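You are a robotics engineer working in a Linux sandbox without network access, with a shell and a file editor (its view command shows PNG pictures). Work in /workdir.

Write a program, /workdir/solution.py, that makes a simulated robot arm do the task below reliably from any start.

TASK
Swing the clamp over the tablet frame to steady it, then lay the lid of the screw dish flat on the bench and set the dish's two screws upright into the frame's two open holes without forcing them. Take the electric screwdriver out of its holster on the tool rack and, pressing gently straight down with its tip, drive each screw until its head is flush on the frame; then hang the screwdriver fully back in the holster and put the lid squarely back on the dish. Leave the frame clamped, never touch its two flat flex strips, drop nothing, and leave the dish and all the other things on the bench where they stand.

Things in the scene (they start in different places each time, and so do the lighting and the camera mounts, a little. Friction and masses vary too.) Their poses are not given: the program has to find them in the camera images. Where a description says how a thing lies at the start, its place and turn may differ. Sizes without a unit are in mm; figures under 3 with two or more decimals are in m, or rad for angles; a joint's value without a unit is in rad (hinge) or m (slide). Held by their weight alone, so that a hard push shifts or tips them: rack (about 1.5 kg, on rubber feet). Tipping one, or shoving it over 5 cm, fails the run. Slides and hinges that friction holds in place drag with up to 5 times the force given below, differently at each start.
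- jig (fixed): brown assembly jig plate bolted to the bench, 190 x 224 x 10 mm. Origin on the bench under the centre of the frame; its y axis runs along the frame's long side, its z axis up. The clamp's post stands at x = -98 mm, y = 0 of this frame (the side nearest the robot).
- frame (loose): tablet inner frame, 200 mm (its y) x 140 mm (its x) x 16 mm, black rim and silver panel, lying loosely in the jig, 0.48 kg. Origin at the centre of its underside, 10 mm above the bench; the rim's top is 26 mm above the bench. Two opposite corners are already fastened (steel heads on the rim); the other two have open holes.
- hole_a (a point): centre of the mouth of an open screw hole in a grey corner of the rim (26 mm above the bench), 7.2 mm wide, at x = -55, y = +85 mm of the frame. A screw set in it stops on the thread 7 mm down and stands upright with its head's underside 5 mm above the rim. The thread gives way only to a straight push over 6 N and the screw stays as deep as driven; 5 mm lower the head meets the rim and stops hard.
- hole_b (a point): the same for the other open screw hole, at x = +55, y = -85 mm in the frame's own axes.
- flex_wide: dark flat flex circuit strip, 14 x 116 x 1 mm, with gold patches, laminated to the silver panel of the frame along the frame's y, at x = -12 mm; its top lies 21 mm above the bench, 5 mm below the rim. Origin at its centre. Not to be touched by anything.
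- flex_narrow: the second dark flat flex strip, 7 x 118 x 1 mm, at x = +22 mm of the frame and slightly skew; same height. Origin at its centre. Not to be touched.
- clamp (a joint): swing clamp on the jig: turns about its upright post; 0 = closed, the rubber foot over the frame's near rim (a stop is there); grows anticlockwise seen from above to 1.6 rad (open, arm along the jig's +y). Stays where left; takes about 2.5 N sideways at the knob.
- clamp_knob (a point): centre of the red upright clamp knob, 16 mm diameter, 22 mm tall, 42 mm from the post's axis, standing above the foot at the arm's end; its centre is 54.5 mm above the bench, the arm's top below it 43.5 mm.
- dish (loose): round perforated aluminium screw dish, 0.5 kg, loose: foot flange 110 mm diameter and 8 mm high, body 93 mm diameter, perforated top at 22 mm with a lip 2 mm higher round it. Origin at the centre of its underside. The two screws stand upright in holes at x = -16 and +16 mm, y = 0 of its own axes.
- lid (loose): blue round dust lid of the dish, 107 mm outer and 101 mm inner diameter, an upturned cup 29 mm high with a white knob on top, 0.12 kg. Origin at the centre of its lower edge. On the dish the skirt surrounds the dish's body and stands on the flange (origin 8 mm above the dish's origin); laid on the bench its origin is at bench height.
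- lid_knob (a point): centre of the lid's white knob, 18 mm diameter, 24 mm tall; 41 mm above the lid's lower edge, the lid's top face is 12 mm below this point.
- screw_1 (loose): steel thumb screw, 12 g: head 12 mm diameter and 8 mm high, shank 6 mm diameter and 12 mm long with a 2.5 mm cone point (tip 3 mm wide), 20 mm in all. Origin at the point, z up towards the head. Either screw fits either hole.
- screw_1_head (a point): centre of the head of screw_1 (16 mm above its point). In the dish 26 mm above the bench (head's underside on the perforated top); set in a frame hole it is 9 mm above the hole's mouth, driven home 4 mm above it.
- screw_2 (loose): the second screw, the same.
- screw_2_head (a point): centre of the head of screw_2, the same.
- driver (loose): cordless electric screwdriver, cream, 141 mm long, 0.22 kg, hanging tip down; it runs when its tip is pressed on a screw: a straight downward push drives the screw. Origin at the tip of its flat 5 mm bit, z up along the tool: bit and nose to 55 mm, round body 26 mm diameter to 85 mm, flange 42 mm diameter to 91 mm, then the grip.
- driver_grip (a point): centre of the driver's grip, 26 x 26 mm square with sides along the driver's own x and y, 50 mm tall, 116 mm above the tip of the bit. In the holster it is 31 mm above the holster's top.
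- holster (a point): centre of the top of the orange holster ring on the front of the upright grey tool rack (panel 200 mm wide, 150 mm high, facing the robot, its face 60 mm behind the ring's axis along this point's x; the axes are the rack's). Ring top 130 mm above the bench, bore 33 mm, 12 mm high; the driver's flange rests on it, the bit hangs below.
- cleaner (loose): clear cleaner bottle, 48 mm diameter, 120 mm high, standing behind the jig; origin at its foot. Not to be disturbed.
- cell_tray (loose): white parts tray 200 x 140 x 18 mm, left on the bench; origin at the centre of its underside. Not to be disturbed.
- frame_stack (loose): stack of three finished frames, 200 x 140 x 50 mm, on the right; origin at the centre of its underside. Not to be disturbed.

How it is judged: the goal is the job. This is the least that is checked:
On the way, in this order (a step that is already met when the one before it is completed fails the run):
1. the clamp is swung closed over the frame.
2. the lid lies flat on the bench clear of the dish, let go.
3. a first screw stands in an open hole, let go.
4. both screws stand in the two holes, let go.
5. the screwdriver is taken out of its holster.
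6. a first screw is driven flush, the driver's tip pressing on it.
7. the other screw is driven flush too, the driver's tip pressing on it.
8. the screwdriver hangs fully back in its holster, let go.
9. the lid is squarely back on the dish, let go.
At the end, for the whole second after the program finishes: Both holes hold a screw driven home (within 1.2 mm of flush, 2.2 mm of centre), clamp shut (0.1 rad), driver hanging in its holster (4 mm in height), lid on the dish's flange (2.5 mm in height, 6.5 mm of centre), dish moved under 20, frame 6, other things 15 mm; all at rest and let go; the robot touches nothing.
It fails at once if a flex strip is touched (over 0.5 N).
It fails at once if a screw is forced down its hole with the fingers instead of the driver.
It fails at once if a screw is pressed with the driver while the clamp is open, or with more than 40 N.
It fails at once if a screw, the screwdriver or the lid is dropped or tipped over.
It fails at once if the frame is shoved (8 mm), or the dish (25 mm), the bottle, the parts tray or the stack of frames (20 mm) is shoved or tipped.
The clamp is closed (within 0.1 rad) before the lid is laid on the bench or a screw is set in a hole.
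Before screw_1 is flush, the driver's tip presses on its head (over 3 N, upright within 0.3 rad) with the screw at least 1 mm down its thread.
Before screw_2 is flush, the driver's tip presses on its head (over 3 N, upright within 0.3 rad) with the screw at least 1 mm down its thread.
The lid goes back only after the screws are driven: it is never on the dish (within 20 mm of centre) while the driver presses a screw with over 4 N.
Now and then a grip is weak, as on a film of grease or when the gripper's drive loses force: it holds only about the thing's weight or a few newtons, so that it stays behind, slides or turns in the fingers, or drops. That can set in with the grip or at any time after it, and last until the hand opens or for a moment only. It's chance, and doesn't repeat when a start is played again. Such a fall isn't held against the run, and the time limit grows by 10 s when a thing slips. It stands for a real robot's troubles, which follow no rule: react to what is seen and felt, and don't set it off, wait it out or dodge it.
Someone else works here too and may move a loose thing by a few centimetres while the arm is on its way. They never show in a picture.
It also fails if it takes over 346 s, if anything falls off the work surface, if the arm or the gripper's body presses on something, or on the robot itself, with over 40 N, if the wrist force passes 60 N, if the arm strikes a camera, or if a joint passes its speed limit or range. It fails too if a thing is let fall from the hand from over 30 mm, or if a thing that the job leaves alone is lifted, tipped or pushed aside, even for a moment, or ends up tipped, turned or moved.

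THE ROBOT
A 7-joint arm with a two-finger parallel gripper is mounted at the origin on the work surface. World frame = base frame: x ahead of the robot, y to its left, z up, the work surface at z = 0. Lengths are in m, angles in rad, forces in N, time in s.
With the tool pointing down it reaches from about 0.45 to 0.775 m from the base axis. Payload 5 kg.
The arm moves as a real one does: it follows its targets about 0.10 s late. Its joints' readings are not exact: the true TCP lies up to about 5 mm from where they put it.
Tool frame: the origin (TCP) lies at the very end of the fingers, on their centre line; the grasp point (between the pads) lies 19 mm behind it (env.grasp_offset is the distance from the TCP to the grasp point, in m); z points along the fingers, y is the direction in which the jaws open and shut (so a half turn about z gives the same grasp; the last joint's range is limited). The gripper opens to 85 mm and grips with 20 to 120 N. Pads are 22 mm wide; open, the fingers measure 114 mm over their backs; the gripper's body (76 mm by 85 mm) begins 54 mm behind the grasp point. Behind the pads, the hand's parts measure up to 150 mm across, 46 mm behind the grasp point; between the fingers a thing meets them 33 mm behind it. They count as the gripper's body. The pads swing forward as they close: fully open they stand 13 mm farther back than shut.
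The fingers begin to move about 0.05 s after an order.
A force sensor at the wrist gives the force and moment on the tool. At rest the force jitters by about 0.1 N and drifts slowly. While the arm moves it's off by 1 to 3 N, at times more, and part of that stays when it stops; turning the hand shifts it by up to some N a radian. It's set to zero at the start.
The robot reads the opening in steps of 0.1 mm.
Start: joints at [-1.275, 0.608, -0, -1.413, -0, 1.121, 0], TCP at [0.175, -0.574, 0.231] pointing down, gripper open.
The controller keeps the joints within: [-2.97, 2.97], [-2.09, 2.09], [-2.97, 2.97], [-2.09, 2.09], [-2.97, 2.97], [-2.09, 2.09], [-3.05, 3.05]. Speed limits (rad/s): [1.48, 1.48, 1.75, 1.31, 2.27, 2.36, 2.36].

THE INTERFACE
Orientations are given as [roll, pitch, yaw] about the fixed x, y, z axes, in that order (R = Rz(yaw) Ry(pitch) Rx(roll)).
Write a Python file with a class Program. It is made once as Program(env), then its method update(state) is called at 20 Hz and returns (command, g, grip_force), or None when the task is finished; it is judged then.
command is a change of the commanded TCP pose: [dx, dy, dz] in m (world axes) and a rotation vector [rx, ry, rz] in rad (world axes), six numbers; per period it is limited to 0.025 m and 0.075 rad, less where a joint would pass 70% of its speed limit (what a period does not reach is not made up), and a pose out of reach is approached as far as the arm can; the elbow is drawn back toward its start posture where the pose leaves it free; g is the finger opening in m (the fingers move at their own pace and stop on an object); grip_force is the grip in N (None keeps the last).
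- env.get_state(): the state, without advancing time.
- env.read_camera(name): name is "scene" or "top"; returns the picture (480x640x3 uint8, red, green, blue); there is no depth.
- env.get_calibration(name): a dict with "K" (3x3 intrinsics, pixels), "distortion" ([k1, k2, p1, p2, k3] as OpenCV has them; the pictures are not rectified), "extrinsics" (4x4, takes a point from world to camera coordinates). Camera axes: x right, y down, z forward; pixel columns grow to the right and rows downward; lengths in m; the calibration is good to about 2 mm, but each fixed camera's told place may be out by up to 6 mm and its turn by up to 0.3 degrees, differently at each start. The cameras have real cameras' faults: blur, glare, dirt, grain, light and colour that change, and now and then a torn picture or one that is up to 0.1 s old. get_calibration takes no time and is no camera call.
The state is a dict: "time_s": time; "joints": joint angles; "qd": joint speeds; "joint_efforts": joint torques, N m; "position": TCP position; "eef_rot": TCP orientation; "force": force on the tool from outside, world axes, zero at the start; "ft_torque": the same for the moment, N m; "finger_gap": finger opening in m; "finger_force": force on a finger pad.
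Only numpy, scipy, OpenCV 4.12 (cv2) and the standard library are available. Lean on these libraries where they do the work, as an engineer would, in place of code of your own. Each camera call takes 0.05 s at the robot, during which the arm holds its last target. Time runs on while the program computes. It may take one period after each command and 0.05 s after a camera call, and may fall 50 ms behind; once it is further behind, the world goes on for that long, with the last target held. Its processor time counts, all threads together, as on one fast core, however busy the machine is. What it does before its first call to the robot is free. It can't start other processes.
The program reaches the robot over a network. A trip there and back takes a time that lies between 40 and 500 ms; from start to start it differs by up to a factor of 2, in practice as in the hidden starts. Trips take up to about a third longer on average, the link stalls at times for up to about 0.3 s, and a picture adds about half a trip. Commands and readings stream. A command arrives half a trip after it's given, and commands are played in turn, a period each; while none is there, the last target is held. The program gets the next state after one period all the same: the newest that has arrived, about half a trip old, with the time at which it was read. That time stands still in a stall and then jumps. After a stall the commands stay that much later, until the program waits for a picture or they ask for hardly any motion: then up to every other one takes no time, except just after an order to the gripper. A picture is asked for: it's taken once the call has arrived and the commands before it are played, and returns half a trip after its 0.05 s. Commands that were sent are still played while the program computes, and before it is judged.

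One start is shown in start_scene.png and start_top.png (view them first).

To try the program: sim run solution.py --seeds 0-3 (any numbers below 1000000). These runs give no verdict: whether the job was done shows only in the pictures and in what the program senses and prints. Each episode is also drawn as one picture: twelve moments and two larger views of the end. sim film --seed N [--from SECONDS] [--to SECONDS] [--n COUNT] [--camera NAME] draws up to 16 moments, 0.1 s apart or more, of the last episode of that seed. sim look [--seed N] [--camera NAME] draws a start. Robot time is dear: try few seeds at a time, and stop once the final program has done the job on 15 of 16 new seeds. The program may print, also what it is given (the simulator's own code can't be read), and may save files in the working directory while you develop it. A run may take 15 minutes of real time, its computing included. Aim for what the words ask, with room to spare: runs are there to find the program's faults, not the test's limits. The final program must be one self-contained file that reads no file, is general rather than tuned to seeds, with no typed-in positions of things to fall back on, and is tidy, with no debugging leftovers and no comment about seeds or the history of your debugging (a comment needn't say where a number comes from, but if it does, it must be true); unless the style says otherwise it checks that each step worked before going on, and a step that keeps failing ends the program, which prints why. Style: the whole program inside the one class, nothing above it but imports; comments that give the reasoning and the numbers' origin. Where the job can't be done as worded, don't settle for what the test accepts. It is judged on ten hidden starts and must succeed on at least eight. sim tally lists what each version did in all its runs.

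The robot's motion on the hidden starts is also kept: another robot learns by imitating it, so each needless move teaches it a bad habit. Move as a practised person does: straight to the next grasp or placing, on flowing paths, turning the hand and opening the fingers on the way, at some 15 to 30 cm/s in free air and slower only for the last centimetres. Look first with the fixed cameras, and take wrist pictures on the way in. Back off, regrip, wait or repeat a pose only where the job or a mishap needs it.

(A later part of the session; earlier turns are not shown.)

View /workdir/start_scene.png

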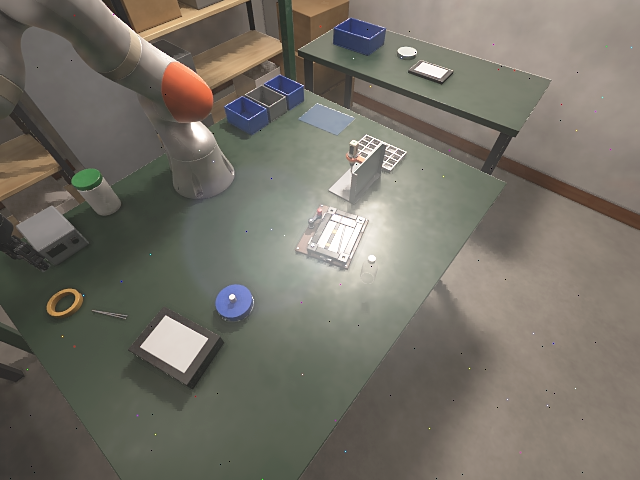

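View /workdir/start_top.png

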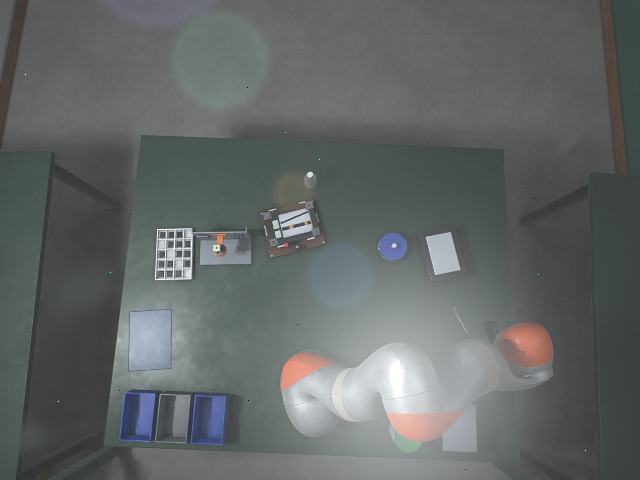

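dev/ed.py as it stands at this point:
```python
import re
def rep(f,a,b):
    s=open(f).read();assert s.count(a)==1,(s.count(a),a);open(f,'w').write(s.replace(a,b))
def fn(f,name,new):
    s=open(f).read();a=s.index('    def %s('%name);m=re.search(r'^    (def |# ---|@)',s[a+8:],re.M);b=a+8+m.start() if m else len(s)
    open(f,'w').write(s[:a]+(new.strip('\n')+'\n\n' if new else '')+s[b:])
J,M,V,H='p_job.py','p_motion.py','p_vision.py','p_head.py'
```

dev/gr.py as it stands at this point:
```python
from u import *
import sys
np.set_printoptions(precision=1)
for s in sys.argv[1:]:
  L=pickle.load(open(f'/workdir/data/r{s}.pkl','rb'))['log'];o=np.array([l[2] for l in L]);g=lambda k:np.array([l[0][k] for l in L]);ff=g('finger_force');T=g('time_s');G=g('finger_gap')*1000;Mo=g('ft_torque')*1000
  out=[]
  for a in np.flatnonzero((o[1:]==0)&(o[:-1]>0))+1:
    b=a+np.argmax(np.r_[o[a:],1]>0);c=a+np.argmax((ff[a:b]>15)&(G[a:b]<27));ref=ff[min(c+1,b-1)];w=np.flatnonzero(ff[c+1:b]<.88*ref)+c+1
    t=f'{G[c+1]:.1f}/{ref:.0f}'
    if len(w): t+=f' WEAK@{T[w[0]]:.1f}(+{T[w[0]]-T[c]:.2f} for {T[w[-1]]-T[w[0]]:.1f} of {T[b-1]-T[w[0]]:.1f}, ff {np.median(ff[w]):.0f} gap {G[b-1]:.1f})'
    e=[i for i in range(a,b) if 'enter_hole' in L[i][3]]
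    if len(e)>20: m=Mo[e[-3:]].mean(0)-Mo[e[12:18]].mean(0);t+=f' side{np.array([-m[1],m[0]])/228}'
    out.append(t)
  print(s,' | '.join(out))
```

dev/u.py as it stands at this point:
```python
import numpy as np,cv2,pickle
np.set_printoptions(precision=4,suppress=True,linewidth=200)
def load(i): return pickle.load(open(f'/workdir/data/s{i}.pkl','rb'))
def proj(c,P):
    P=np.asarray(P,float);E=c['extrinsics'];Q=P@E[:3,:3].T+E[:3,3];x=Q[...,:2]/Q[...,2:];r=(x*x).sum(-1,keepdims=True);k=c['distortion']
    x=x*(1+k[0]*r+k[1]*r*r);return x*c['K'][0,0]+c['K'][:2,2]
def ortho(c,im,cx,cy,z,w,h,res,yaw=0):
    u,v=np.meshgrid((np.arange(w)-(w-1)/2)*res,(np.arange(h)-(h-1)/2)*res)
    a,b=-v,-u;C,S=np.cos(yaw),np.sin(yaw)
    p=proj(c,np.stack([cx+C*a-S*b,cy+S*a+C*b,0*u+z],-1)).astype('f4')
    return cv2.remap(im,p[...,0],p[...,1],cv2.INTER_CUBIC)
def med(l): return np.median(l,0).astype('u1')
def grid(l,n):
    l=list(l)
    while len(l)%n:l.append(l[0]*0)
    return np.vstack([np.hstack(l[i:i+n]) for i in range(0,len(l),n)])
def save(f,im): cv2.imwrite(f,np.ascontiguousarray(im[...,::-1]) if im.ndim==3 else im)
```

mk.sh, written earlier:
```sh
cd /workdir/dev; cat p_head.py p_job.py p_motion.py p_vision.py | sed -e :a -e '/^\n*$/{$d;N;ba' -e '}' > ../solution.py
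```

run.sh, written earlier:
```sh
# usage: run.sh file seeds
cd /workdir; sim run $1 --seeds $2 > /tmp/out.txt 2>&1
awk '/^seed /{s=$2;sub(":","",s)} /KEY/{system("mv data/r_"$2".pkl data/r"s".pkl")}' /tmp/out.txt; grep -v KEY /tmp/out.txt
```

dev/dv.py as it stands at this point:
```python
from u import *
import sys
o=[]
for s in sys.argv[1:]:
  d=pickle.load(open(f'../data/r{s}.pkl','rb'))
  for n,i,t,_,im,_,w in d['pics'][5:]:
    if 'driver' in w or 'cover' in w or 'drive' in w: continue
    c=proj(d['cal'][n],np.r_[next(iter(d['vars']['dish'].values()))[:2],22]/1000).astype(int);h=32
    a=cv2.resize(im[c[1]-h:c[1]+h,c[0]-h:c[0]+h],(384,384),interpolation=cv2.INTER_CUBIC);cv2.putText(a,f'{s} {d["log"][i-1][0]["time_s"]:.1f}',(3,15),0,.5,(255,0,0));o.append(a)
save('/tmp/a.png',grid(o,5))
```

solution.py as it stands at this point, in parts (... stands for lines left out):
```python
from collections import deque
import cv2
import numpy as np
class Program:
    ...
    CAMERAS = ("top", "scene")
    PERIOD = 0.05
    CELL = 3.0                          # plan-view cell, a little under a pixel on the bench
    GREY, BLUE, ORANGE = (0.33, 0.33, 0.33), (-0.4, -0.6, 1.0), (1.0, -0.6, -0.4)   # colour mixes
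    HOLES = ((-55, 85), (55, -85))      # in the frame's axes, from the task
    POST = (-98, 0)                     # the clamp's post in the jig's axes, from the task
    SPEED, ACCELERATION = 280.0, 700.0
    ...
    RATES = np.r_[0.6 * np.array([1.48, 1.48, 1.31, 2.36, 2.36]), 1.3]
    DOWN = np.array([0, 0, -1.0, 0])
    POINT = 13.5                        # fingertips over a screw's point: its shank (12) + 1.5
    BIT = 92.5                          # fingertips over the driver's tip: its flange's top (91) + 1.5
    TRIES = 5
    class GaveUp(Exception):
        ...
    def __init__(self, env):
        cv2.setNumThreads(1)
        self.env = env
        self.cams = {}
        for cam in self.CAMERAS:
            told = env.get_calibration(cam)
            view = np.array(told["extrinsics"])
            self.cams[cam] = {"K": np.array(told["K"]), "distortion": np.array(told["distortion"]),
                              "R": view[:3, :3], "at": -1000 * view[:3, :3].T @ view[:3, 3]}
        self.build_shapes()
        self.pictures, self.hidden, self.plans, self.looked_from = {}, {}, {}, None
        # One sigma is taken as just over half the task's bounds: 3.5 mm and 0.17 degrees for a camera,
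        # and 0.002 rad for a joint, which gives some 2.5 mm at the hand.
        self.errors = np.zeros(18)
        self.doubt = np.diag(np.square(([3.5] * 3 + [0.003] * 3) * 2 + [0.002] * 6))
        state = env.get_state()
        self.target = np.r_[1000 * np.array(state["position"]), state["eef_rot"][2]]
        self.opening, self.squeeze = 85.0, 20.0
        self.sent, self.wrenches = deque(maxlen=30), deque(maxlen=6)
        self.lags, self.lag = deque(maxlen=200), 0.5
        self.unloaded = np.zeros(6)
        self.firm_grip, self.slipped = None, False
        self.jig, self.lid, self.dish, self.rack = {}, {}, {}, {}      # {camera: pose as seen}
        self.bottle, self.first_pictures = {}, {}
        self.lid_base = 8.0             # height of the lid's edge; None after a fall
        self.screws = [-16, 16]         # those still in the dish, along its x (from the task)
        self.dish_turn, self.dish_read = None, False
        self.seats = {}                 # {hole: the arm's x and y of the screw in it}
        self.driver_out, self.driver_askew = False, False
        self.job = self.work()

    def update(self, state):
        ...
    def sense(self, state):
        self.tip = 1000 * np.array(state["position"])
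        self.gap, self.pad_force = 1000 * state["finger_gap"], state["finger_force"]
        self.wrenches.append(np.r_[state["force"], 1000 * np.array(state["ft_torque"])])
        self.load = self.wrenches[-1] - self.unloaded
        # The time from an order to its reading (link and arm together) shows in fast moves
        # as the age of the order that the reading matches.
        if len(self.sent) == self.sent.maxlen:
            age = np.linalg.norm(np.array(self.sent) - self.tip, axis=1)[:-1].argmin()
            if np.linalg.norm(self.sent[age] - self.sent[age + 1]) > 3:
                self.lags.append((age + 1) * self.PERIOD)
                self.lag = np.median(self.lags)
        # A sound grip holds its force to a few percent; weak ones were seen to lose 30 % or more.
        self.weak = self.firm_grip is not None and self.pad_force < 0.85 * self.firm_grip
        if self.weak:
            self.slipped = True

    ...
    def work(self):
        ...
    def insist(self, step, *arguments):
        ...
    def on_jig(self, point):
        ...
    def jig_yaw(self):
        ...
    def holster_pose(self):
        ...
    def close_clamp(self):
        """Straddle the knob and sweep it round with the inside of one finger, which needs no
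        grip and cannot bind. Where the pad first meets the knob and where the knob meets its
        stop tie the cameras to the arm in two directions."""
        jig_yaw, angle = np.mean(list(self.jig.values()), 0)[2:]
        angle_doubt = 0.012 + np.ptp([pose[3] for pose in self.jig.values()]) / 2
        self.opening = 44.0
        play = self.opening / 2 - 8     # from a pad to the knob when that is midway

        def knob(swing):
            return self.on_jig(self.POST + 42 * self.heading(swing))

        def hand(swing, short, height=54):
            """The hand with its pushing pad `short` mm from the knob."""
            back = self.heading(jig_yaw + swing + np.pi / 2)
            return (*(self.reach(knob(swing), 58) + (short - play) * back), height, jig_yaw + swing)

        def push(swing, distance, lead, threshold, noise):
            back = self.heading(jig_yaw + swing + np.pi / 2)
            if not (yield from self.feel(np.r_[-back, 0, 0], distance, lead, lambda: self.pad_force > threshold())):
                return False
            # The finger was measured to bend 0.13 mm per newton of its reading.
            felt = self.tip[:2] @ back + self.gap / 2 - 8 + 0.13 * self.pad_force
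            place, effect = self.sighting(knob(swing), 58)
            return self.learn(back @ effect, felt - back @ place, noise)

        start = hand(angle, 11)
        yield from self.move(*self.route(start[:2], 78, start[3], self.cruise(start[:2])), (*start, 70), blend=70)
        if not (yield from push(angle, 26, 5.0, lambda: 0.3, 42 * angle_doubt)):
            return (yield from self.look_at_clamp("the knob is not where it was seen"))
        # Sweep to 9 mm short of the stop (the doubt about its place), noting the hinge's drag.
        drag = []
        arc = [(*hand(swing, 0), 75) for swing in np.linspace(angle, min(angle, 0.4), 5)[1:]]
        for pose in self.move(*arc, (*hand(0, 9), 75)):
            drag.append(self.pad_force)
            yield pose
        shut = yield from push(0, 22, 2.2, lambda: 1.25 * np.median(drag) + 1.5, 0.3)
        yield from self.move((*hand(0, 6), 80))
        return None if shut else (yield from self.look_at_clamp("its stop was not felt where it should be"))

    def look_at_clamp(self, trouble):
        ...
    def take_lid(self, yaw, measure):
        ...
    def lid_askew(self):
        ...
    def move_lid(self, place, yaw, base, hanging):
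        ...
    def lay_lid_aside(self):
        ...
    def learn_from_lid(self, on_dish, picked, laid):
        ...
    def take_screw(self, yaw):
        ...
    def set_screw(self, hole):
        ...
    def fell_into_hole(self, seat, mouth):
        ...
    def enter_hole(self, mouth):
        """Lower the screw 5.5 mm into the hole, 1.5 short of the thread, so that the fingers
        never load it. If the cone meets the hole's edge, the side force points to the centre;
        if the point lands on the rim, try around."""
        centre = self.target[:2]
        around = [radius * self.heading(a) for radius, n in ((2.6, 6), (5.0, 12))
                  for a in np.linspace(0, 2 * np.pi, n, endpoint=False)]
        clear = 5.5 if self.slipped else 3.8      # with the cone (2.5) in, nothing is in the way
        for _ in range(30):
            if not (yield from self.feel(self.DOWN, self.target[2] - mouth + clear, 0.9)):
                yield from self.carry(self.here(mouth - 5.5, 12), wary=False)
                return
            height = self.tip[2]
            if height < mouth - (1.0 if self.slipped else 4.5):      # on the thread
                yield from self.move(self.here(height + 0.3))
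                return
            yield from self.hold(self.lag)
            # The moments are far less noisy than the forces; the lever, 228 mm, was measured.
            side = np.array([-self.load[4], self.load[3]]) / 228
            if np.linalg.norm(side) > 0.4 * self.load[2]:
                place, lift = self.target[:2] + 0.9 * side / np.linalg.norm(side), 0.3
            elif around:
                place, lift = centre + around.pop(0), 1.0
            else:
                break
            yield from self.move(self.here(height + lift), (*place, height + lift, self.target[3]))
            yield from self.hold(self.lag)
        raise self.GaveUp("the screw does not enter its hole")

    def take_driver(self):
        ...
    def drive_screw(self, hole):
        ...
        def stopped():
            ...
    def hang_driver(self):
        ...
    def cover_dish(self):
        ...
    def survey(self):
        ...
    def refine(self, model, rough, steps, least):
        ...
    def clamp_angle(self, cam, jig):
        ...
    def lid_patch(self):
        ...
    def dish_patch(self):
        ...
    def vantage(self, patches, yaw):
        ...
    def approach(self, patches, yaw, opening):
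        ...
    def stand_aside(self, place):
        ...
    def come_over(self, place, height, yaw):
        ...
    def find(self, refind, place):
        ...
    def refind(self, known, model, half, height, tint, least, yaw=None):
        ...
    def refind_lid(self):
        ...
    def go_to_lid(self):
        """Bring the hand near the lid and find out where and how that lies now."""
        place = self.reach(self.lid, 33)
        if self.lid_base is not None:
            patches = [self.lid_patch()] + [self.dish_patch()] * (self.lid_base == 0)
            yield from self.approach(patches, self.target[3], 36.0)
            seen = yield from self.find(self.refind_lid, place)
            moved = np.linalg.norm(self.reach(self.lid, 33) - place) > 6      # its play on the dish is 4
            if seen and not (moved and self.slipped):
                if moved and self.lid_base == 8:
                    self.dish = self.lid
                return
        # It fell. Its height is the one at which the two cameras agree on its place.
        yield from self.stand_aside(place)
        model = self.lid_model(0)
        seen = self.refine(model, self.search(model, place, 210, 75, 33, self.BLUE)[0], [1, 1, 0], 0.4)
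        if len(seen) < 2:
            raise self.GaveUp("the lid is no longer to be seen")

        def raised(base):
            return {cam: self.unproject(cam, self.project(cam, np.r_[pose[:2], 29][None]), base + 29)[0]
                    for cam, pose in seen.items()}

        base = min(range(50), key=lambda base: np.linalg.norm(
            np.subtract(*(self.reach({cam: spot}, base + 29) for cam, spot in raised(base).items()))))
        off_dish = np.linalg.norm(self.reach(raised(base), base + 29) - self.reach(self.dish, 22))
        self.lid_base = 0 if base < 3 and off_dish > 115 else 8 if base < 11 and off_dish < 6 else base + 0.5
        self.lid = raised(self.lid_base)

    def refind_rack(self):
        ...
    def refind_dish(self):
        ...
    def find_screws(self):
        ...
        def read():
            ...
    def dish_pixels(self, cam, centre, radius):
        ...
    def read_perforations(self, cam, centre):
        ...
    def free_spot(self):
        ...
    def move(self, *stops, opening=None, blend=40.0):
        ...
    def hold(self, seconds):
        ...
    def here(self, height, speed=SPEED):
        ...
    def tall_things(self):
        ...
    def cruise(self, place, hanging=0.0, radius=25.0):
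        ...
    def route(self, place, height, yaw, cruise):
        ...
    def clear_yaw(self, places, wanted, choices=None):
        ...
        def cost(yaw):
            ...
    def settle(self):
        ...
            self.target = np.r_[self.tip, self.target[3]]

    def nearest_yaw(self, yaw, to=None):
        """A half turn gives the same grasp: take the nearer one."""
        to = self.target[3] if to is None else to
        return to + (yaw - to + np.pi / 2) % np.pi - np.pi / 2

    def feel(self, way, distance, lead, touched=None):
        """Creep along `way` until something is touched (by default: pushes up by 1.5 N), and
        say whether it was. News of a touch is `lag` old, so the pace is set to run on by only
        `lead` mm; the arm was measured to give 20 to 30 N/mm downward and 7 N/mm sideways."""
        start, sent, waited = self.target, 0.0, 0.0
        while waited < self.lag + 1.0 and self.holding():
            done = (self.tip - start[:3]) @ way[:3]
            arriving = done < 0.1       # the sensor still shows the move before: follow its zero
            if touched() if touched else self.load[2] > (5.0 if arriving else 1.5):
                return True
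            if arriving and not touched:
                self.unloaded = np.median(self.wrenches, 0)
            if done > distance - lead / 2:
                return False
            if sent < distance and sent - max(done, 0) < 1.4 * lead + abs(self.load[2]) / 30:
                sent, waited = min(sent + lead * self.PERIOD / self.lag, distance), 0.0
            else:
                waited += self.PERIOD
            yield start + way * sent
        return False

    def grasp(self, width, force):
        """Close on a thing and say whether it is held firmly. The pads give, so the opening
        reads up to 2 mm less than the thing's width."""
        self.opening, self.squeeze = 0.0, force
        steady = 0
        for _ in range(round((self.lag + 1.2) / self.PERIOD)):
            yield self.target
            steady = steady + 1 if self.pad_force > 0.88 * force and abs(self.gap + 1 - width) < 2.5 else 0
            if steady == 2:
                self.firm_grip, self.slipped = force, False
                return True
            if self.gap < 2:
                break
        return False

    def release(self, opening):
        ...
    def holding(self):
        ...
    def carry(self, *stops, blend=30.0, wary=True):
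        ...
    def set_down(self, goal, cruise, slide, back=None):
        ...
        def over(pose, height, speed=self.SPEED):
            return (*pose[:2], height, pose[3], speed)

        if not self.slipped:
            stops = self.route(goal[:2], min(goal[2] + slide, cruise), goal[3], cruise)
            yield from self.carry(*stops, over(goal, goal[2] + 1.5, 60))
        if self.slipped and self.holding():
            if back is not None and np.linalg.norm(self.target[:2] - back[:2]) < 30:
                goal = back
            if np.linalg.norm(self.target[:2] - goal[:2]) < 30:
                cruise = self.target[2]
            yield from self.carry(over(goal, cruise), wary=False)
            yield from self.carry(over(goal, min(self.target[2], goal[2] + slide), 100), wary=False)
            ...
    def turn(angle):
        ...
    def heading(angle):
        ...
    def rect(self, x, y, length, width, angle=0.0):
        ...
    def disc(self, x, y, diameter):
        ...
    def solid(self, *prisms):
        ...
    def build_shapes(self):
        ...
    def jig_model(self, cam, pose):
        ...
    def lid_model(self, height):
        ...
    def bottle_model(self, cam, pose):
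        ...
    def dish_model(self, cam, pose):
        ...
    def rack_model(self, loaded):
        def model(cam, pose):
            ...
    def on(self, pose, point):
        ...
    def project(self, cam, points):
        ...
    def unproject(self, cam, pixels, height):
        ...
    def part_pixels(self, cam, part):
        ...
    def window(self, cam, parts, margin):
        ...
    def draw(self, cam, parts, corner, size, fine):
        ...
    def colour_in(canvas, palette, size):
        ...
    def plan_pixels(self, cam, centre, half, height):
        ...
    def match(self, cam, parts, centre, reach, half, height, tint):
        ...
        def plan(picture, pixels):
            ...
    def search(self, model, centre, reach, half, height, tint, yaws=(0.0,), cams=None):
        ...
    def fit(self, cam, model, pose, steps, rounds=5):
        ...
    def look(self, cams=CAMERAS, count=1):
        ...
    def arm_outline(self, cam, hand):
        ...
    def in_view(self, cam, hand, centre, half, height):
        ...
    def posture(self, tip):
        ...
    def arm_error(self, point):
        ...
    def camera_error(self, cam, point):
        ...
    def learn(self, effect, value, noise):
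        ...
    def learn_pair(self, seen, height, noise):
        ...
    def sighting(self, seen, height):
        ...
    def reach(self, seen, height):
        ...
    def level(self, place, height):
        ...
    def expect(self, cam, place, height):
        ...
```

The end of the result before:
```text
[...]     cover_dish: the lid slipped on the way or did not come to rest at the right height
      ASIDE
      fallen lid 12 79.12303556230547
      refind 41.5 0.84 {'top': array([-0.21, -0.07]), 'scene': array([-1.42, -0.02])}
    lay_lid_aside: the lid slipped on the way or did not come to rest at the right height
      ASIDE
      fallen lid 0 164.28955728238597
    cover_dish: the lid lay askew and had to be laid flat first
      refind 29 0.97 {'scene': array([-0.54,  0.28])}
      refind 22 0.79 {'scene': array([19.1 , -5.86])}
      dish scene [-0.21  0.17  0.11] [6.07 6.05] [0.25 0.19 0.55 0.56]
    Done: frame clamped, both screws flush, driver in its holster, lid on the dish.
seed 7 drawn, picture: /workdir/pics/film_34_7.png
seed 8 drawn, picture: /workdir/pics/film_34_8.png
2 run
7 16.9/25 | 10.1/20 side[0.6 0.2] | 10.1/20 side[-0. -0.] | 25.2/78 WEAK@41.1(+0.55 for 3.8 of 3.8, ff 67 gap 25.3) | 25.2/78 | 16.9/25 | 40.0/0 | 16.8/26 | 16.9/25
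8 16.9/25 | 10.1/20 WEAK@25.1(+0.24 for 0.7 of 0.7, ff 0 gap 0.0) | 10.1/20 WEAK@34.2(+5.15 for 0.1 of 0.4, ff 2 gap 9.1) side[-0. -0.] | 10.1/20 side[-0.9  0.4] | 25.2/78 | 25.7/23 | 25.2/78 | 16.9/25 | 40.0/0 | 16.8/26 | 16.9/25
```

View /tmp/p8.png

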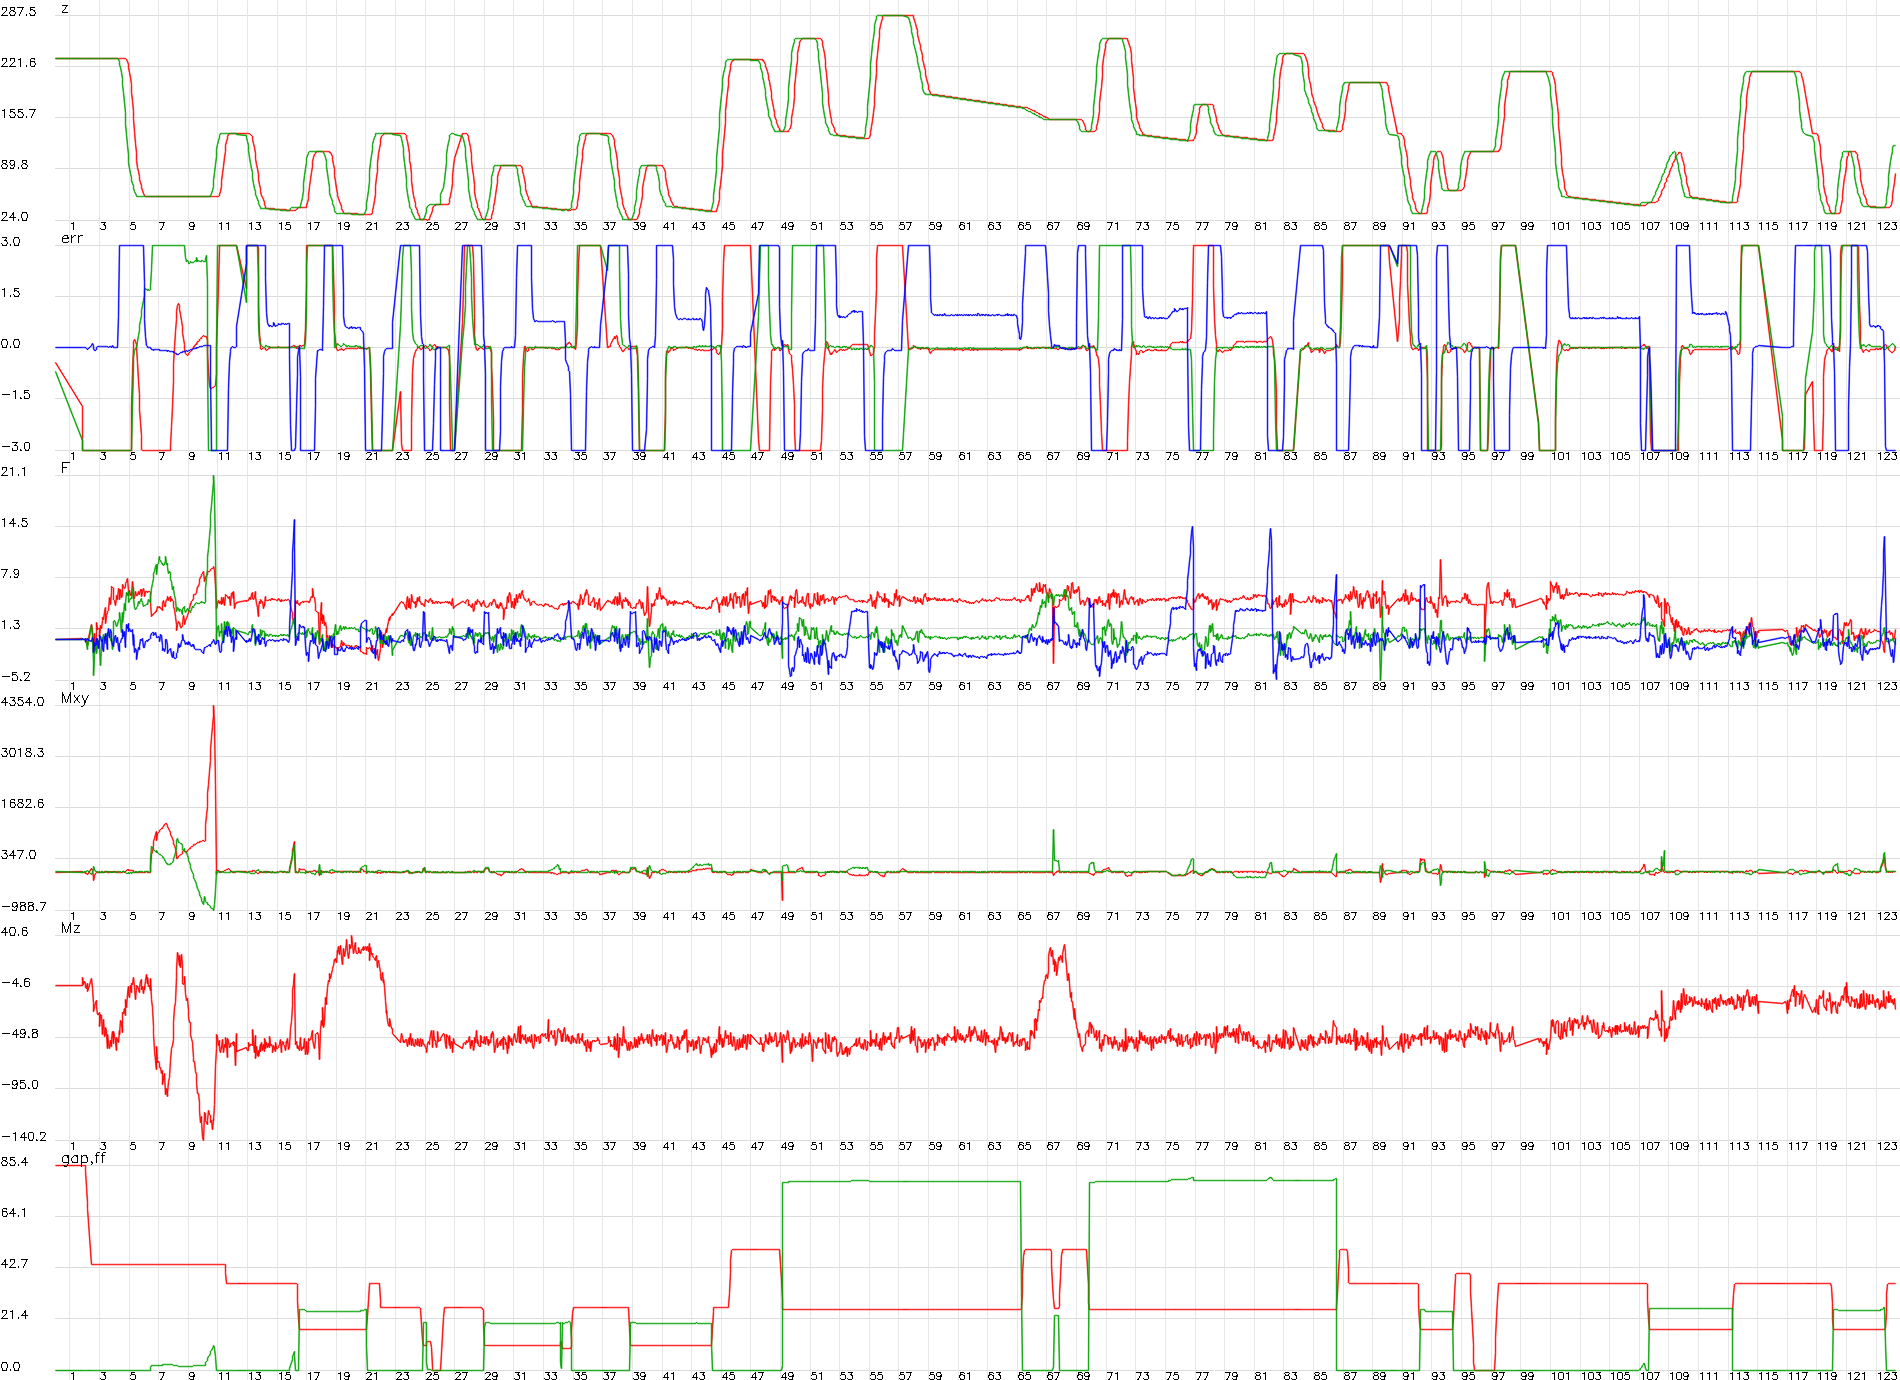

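```bash
cd /workdir/dev; python3 - <<'E'
from ed import *
fn(M,'feel','''
    def feel(self, way, distance, lead, touched=None):
        """Creep along `way` until something is touched (by default: pushes the hand up), and say
        whether it was. News of a touch is `lag` old, so the pace is set to run on by only `lead`
        mm; the hand was measured to push 15 to 30 N/mm downward and 7 N/mm sideways."""
        start, sent, waited = self.target, 0.0, 0.0
        before = np.median(self.wrenches, 0)[2]
        while waited < self.lag + 1.0 and self.holding():
            done = (self.tip - start[:3]) @ way[:3]
            recent = np.array(self.wrenches)
            if touched:
                if touched():
                    return True
            elif np.median(recent[-3:, 2]) > before + 8:
                return True
            else:
                # The sensor's zero wanders by a few N, a touch comes at once: compare with the
                # last half second. Until the hand has arrived the reading is too rough for that.
                self.unloaded = np.median(recent[:-3], 0)
                if done > 0.1 and recent[-1, 2] > self.unloaded[2] + 2.8:
                    return True
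            if done > distance - lead / 2:
                return False
            # Wait out a stall of the link, allowing for the arm's own give (30 N/mm).
            if sent < distance and sent - max(done, 0) < 1.4 * lead + abs(self.load[2]) / 30:
                sent, waited = min(sent + lead * self.PERIOD / self.lag, distance), 0.0
            else:
                waited += self.PERIOD
            yield start + way * sent
        return False
''')
rep(H,"deque(maxlen=6)","deque(maxlen=10)")
rep(H,"0.85 * self.firm_grip","0.92 * self.firm_grip")
rep(H,"holds its force to a few percent; weak ones were seen to lose 30 % or more.","reads within 3 % of the force ordered; weak ones lost 15 % or more.")
rep(M,"0.88 * force and","0.93 * force and")
rep(M,'''            if np.linalg.norm(self.target[:2] - goal[:2]) < 30:
                cruise = self.target[2]
            yield from self.carry(over(goal, cruise), wary=False)
            yield from self.carry(over(goal, min(self.target[2], goal[2] + slide), 100), wary=False)
''','''            if np.linalg.norm(self.target[:2] - goal[:2]) < 30:
                cruise = self.target[2]
            yield from self.carry(*self.route(goal[:2], min(goal[2] + slide, cruise), goal[3], cruise), wary=False)
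''')
rep(J,'''self.target[2] - mouth + clear, 0.9)):
                yield from self.carry(self.here(mouth - 5.5, 12), wary=False)
''','''self.target[2] - mouth + 5.5, 1.1)):
''')
rep(J,'''        clear = 5.5 if self.slipped else 3.8      # with the cone (2.5) in, nothing is in the way
''','')
rep(J,"mouth + 5.5, 1.1)","mouth + 5.5, 0.5 if self.slipped else 1.0)")
rep(J,"hand(angle, 11)","hand(angle, play)")
rep(J,"push(angle, 26,","push(angle, 2 * play,")
rep(J,"Sweep to 9 mm short of the stop (the doubt about its place)","Sweep to 11 mm short of the stop (3 sigma of its place)")
rep(J,"hand(0, 9)","hand(0, 11)")
rep(J,"push(0, 22, 2.2,","push(0, 24, 2.0,")
rep(J,'''        self.lid = raised(self.lid_base)
''','''        self.lid = raised(self.lid_base)
''')
E
sh mk.sh; cat t.py e3.py > t3.py; sh run.sh dev/t3.py 8 | grep -v "learn\|line"; sh run.sh dev/t.py 13-16 | grep -v "learn"; python3 gr.py 13 14 15 16
cat > xy.py <<'E'
from u import *
import sys
o=[]
for s in sys.argv[1:]:
  d=pickle.load(open(f'../data/r{s}.pkl','rb'));a=ortho(d['cal']['top'],d['pics'][0][4],.55,0,.02,950,450,.0012);P=np.array([l[1] for l in d['log']])
  f=lambda P:np.c_[475-P[:,1]/1.2,225-(P[:,0]-550)/1.2].astype('i4')
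  q=f(P)
  for i in range(len(q)-1): cv2.line(a,q[i],q[i+1],(255,int(255*i/len(q)),0),1,16)
  for c in f(np.array([p[2] for p in d['pics']])): cv2.circle(a,c,4,(255,0,255),2)
  o.append(a)
save('/tmp/a.png',grid(o,2))
E
python3 xy.py 13 14 15 16 12 9
```

View /tmp/a.png

```text
undefined set() unused {'__init__', 'update'}
seed 8: ran (140.63 s, 0.38 s of it while the program computed)
  peaks (forces smoothed over 0.04 s; joint_speed as a share of its limit): {'wrist_N': 22.07, 'joint_speed': 0.57}
  printed:
      bottle 0.93935484 ['top'] [149.85  78.51]
      refind 37.0 0.93 {'scene': array([-25.13,  30.07])}
      refind 29 0.93 {'scene': array([-2.62, -1.1 ])}
      refind 22 0.82 {'scene': array([ 0.04, -0.21])}
      dish scene [-0.41  0.56  0.24] [5.8  5.91] [15.75  0.78  8.21  0.99]
      refind 22 0.79 {'scene': array([ 0.16, -0.5 ])}
      dish scene [-0.29  0.51  0.24] [5.35 5.54] [15.97  0.62  0.54  0.92]
      refind 130 0.91 {'scene': array([ 24.88, -24.2 ])}
    drive_screw: the driver slipped or missed the screw
      refind 130 0.86 {'scene': array([-0.01,  0.22])}
      hung 0.18474358063747331 [ -0.93  -0.51   4.15 -59.83 211.51   7.65]
      driven [-2.83  2.51  0.01  5.49] [ -0.52  -0.24   8.74 -33.11  77.21   7.27]
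      driven [-0.41  4.96 -0.01  5.84] [-0.26  0.06  9.01 17.4  50.57 -1.46]
      refind 130 0.85 {'scene': array([0.07, 0.2 ])}
      hung 0.41819239821111864 [ -0.8   -0.63   3.95 -44.75 173.46  12.47]
      refind 29 0.93 {'scene': array([-0.42,  0.08])}
      refind 22 0.8 {'scene': array([ 20.36, -25.73])}
      dish scene [-0.41  0.7   0.24] [7.73 7.38] [1.15 1.08 0.92 1.21]
    cover_dish: the lid slipped on the way or did not come to rest at the right height
      ASIDE
      fallen lid 12 78.62402150472967
      refind 41.5 0.87 {'top': array([-0.26, -0.16]), 'scene': array([-1.63, -0.14])}
    lay_lid_aside: the lid slipped on the way or did not come to rest at the right height
      ASIDE
      fallen lid 0 171.88378671357194
    cover_dish: the lid lay askew and had to be laid flat first
      refind 29 0.96 {'scene': array([-0.28,  0.27])}
      refind 22 0.83 {'scene': array([ 0.17, -0.34])}
      dish scene [-0.26  0.29  0.24] [7.79 7.8 ] [0.45 1.08 0.69 0.68]
    Done: frame clamped, both screws flush, driver in its holster, lid on the dish.
seed 8 drawn, picture: /workdir/pics/film_35_8.png
1 run
seed 13: ran (74.71 s, 0.38 s of it while the program computed)
  peaks (forces smoothed over 0.04 s; joint_speed as a share of its limit): {'wrist_N': 55.26, 'joint_speed': 0.58}
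  printed:
      bottle 0.91757464 ['top'] [163.4   45.91]
      refind 37.0 0.98 {'scene': array([-0.06,  0.22])}
      refind 29 0.97 {'scene': array([-0.92, -2.19])}
      refind 22 0.87 {'scene': array([0.71, 0.64])}
      dish scene [-0.78 -0.66  1.56] [9.53 7.83] [ 0.49 18.19  0.5  32.07]
      line 3.131587581444603 True 3.036872898470133
      refind 22 0.89 {'scene': array([0.69, 0.68])}
      dish scene [-0.71 -0.71  1.56] [9.12 9.03] [ 1.01 12.54  2.14  0.89]
      line 3.131587581444603 True 3.089232776029963
      refind 130 0.87 {'scene': array([-0.15, -0.03])}
      driven [-0.61  4.96 -0.21  5.67] [ -0.5    0.23   9.09  -9.27 237.42  -0.78]
      driven [-0.62  5.02 -0.23  6.03] [ -0.67  -0.13  10.39 -28.17 229.45  -8.81]
      refind 130 0.73 {'scene': array([ 6.58, -4.43])}
      hung 1.3178026797732514 [  -6.29   -0.6     9.42 -141.04 1439.92  -10.32]
      refind 29 0.93 {'scene': array([-0.38,  0.31])}
      refind 22 0.88 {'scene': array([0.56, 0.41])}
      dish scene [-0.48 -0.42  0.  ] [6.68 6.82] [0.68 0.96 1.38 2.17]
    Done: frame clamped, both screws flush, driver in its holster, lid on the dish.
seed 14: ran (78.55 s, 0.33 s of it while the program computed)
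  peaks (forces smoothed over 0.04 s; joint_speed as a share of its limit): {'wrist_N': 29.0, 'joint_speed': 0.59}
  printed:
      bottle 0.9061426 ['top'] [200.13  -3.76]
      refind 37.0 0.98 {'scene': array([-0.04, -0.01])}
      refind 29 0.98 {'scene': array([-0.65, -2.72])}
      refind 22 0.87 {'scene': array([0.76, 0.41])}
      dish scene [-0.86 -0.38  0.09] [8.49 9.23] [ 0.92 20.91  0.46 21.21]
      line 1.6608419761016104 True 1.5184364492350666
      refind 22 0.89 {'scene': array([0.71, 0.26])}
      dish scene [-0.72 -0.25  0.09] [8.1  8.11] [1.33 8.11 0.6  0.41]
      line 1.6608419761016104 True 1.361356816555577
    set_screw: the screw stayed behind
      refind 22 0.89 {'scene': array([0.76, 0.27])}
      dish scene [-0.76 -0.25  0.09] [9.23 9.53] [ 1.76 30.67  0.85  0.61]
      line 1.6608419761016104 True 1.361356816555577
      refind 130 0.92 {'scene': array([-0.69,  0.28])}
      driven [-0.46  5.08 -0.11  6.03] [ -0.53   0.11  10.61 -48.65 172.06  -3.63]
      driven [-0.49  5.04 -0.14  5.87] [ -0.21  -0.22   9.59 -46.92  93.26   1.43]
      refind 130 0.88 {'scene': array([-0.63,  1.42])}
      hung 0.26106521316114595 [  -1.22   -0.94    5.98 -169.3   252.5     1.85]
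      refind 29 0.97 {'scene': array([-0.01,  0.23])}
      refind 22 0.89 {'scene': array([0.91, 0.23])}
      dish scene [-0.93 -0.25  0.09] [10.08 10.22] [1.3  1.09 0.46 0.9 ]
    Done: frame clamped, both screws flush, driver in its holster, lid on the dish.
seed 15: ran (69.15 s, 0.42 s of it while the program computed)
  peaks (forces smoothed over 0.04 s; joint_speed as a share of its limit): {'wrist_N': 32.14, 'joint_speed': 0.58}
  printed:
      bottle 0.9328181 ['scene'] [231.91 -83.57]
      refind 37.0 0.98 {'scene': array([-0.09,  0.14])}
      refind 29 0.98 {'scene': array([-0.79, -3.28])}
      refind 22 0.87 {'scene': array([0.11, 0.03])}
      dish scene [-0.5   0.04  1.32] [9.12 8.97] [ 0.61 35.41  0.54 26.8 ]
      line 2.8914658499600323 True 2.670353755551324
      refind 22 0.88 {'scene': array([ 0.51, -0.01])}
      dish scene [-0.55  0.02  1.32] [9.84 9.41] [ 0.76 38.    1.07  0.75]
      line 2.8914658499600323 True 2.827433388230814
      refind 130 0.94 {'scene': array([0.01, 1.16])}
      driven [-0.52  5.07 -0.16  6.12] [ -0.56  -0.19  10.65  -9.98 308.43  -5.3 ]
      driven [-0.51  5.02 -0.18  5.79] [ -0.7    0.     8.85  12.66 192.39  -6.38]
      refind 130 0.87 {'scene': array([0.1 , 1.33])}
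      hung 0.29175973505385855 [  -1.06   -0.62    3.82 -146.    195.75   -0.32]
      refind 29 0.98 {'scene': array([-0.03,  0.06])}
      refind 22 0.88 {'scene': array([ 0.58, -0.14])}
      dish scene [-0.61  0.14  1.32] [10.47 10.05] [0.94 0.63 1.24 0.96]
    Done: frame clamped, both screws flush, driver in its holster, lid on the dish.
seed 16: ran (79.22 s, 0.39 s of it while the program computed)
  peaks (forces smoothed over 0.04 s; joint_speed as a share of its limit): {'wrist_N': 25.62, 'joint_speed': 0.59}
  printed:
      bottle 0.9200758 ['top'] [147.54   8.52]
      refind 37.0 0.96 {'scene': array([-0.03,  0.24])}
    lay_lid_aside: the lid slipped as it was lifted
      refind 37.0 0.96 {'scene': array([ 0.22, -0.49])}
      refind 29 0.95 {'scene': array([-0.79, -1.6 ])}
      refind 22 0.83 {'scene': array([-0.34, -0.42])}
      dish scene [-0.16  1.01  0.73] [7.49 9.22] [ 0.54 15.17  1.16 20.08]
      line 2.3011665933937975 True 2.251474735072685
      refind 22 0.82 {'scene': array([ 0.16, -0.88])}
      dish scene [-0.17  0.89  0.73] [9.56 8.85] [ 1.34 28.76  0.71  0.55]
      line 2.3011665933937975 True 1.6231562043547263
      refind 130 0.93 {'scene': array([0.01, 1.  ])}
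      driven [-0.47  4.95 -0.06  5.68] [ -0.88   0.38   8.93 -43.83 221.13 -11.71]
      driven [-0.49  5.01 -0.08  6.2 ] [ -0.62  -0.32  10.32 -50.91 206.17   7.82]
      refind 130 0.83 {'scene': array([-0.53,  1.85])}
      hung 0.3222812758914131 [  -0.84   -0.52    3.53 -119.63  146.54   -3.29]
      refind 29 0.96 {'scene': array([-0.11, -0.02])}
      refind 22 0.83 {'scene': array([ 0.22, -1.04])}
      dish scene [-0.27  1.04  0.73] [9.85 9.45] [1.27 0.79 1.2  0.57]
    Done: frame clamped, both screws flush, driver in its holster, lid on the dish.
seed 13 drawn, picture: /workdir/pics/film_39_13.png
seed 14 drawn, picture: /workdir/pics/film_39_14.png
seed 15 drawn, picture: /workdir/pics/film_39_15.png
seed 16 drawn, picture: /workdir/pics/film_39_16.png
4 run
13 16.9/25 | 10.1/20 side[-0.7 -0.1] | 10.1/20 side[-0.4 -0.1] | 25.2/78 | 16.9/25
14 16.9/25 | 10.1/20 WEAK@25.7(+2.00 for 9.8 of 9.8, ff 13 gap 10.6) side[-0. -0.] | 10.1/20 WEAK@40.2(+0.24 for 0.5 of 0.5, ff 0 gap 0.0) | 10.1/20 WEAK@46.5(+2.90 for 2.1 of 2.1, ff 2 gap 11.7) side[-0.  0.] | 25.2/78 | 16.9/25
15 16.9/25 | 10.1/20 side[-0.7 -0.2] | 10.1/20 side[-0.6 -0.3] | 25.2/78 | 16.9/25
16 16.9/25 WEAK@16.9(+0.25 for 0.6 of 0.6, ff 2 gap 0.2) | 16.9/25 | 10.1/20 side[-0.5 -0.5] | 10.1/20 side[-0.1 -0. ] | 25.2/78 | 16.9/25
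mv: cannot stat 'data/r_45971.pkl': No such file or directory
```

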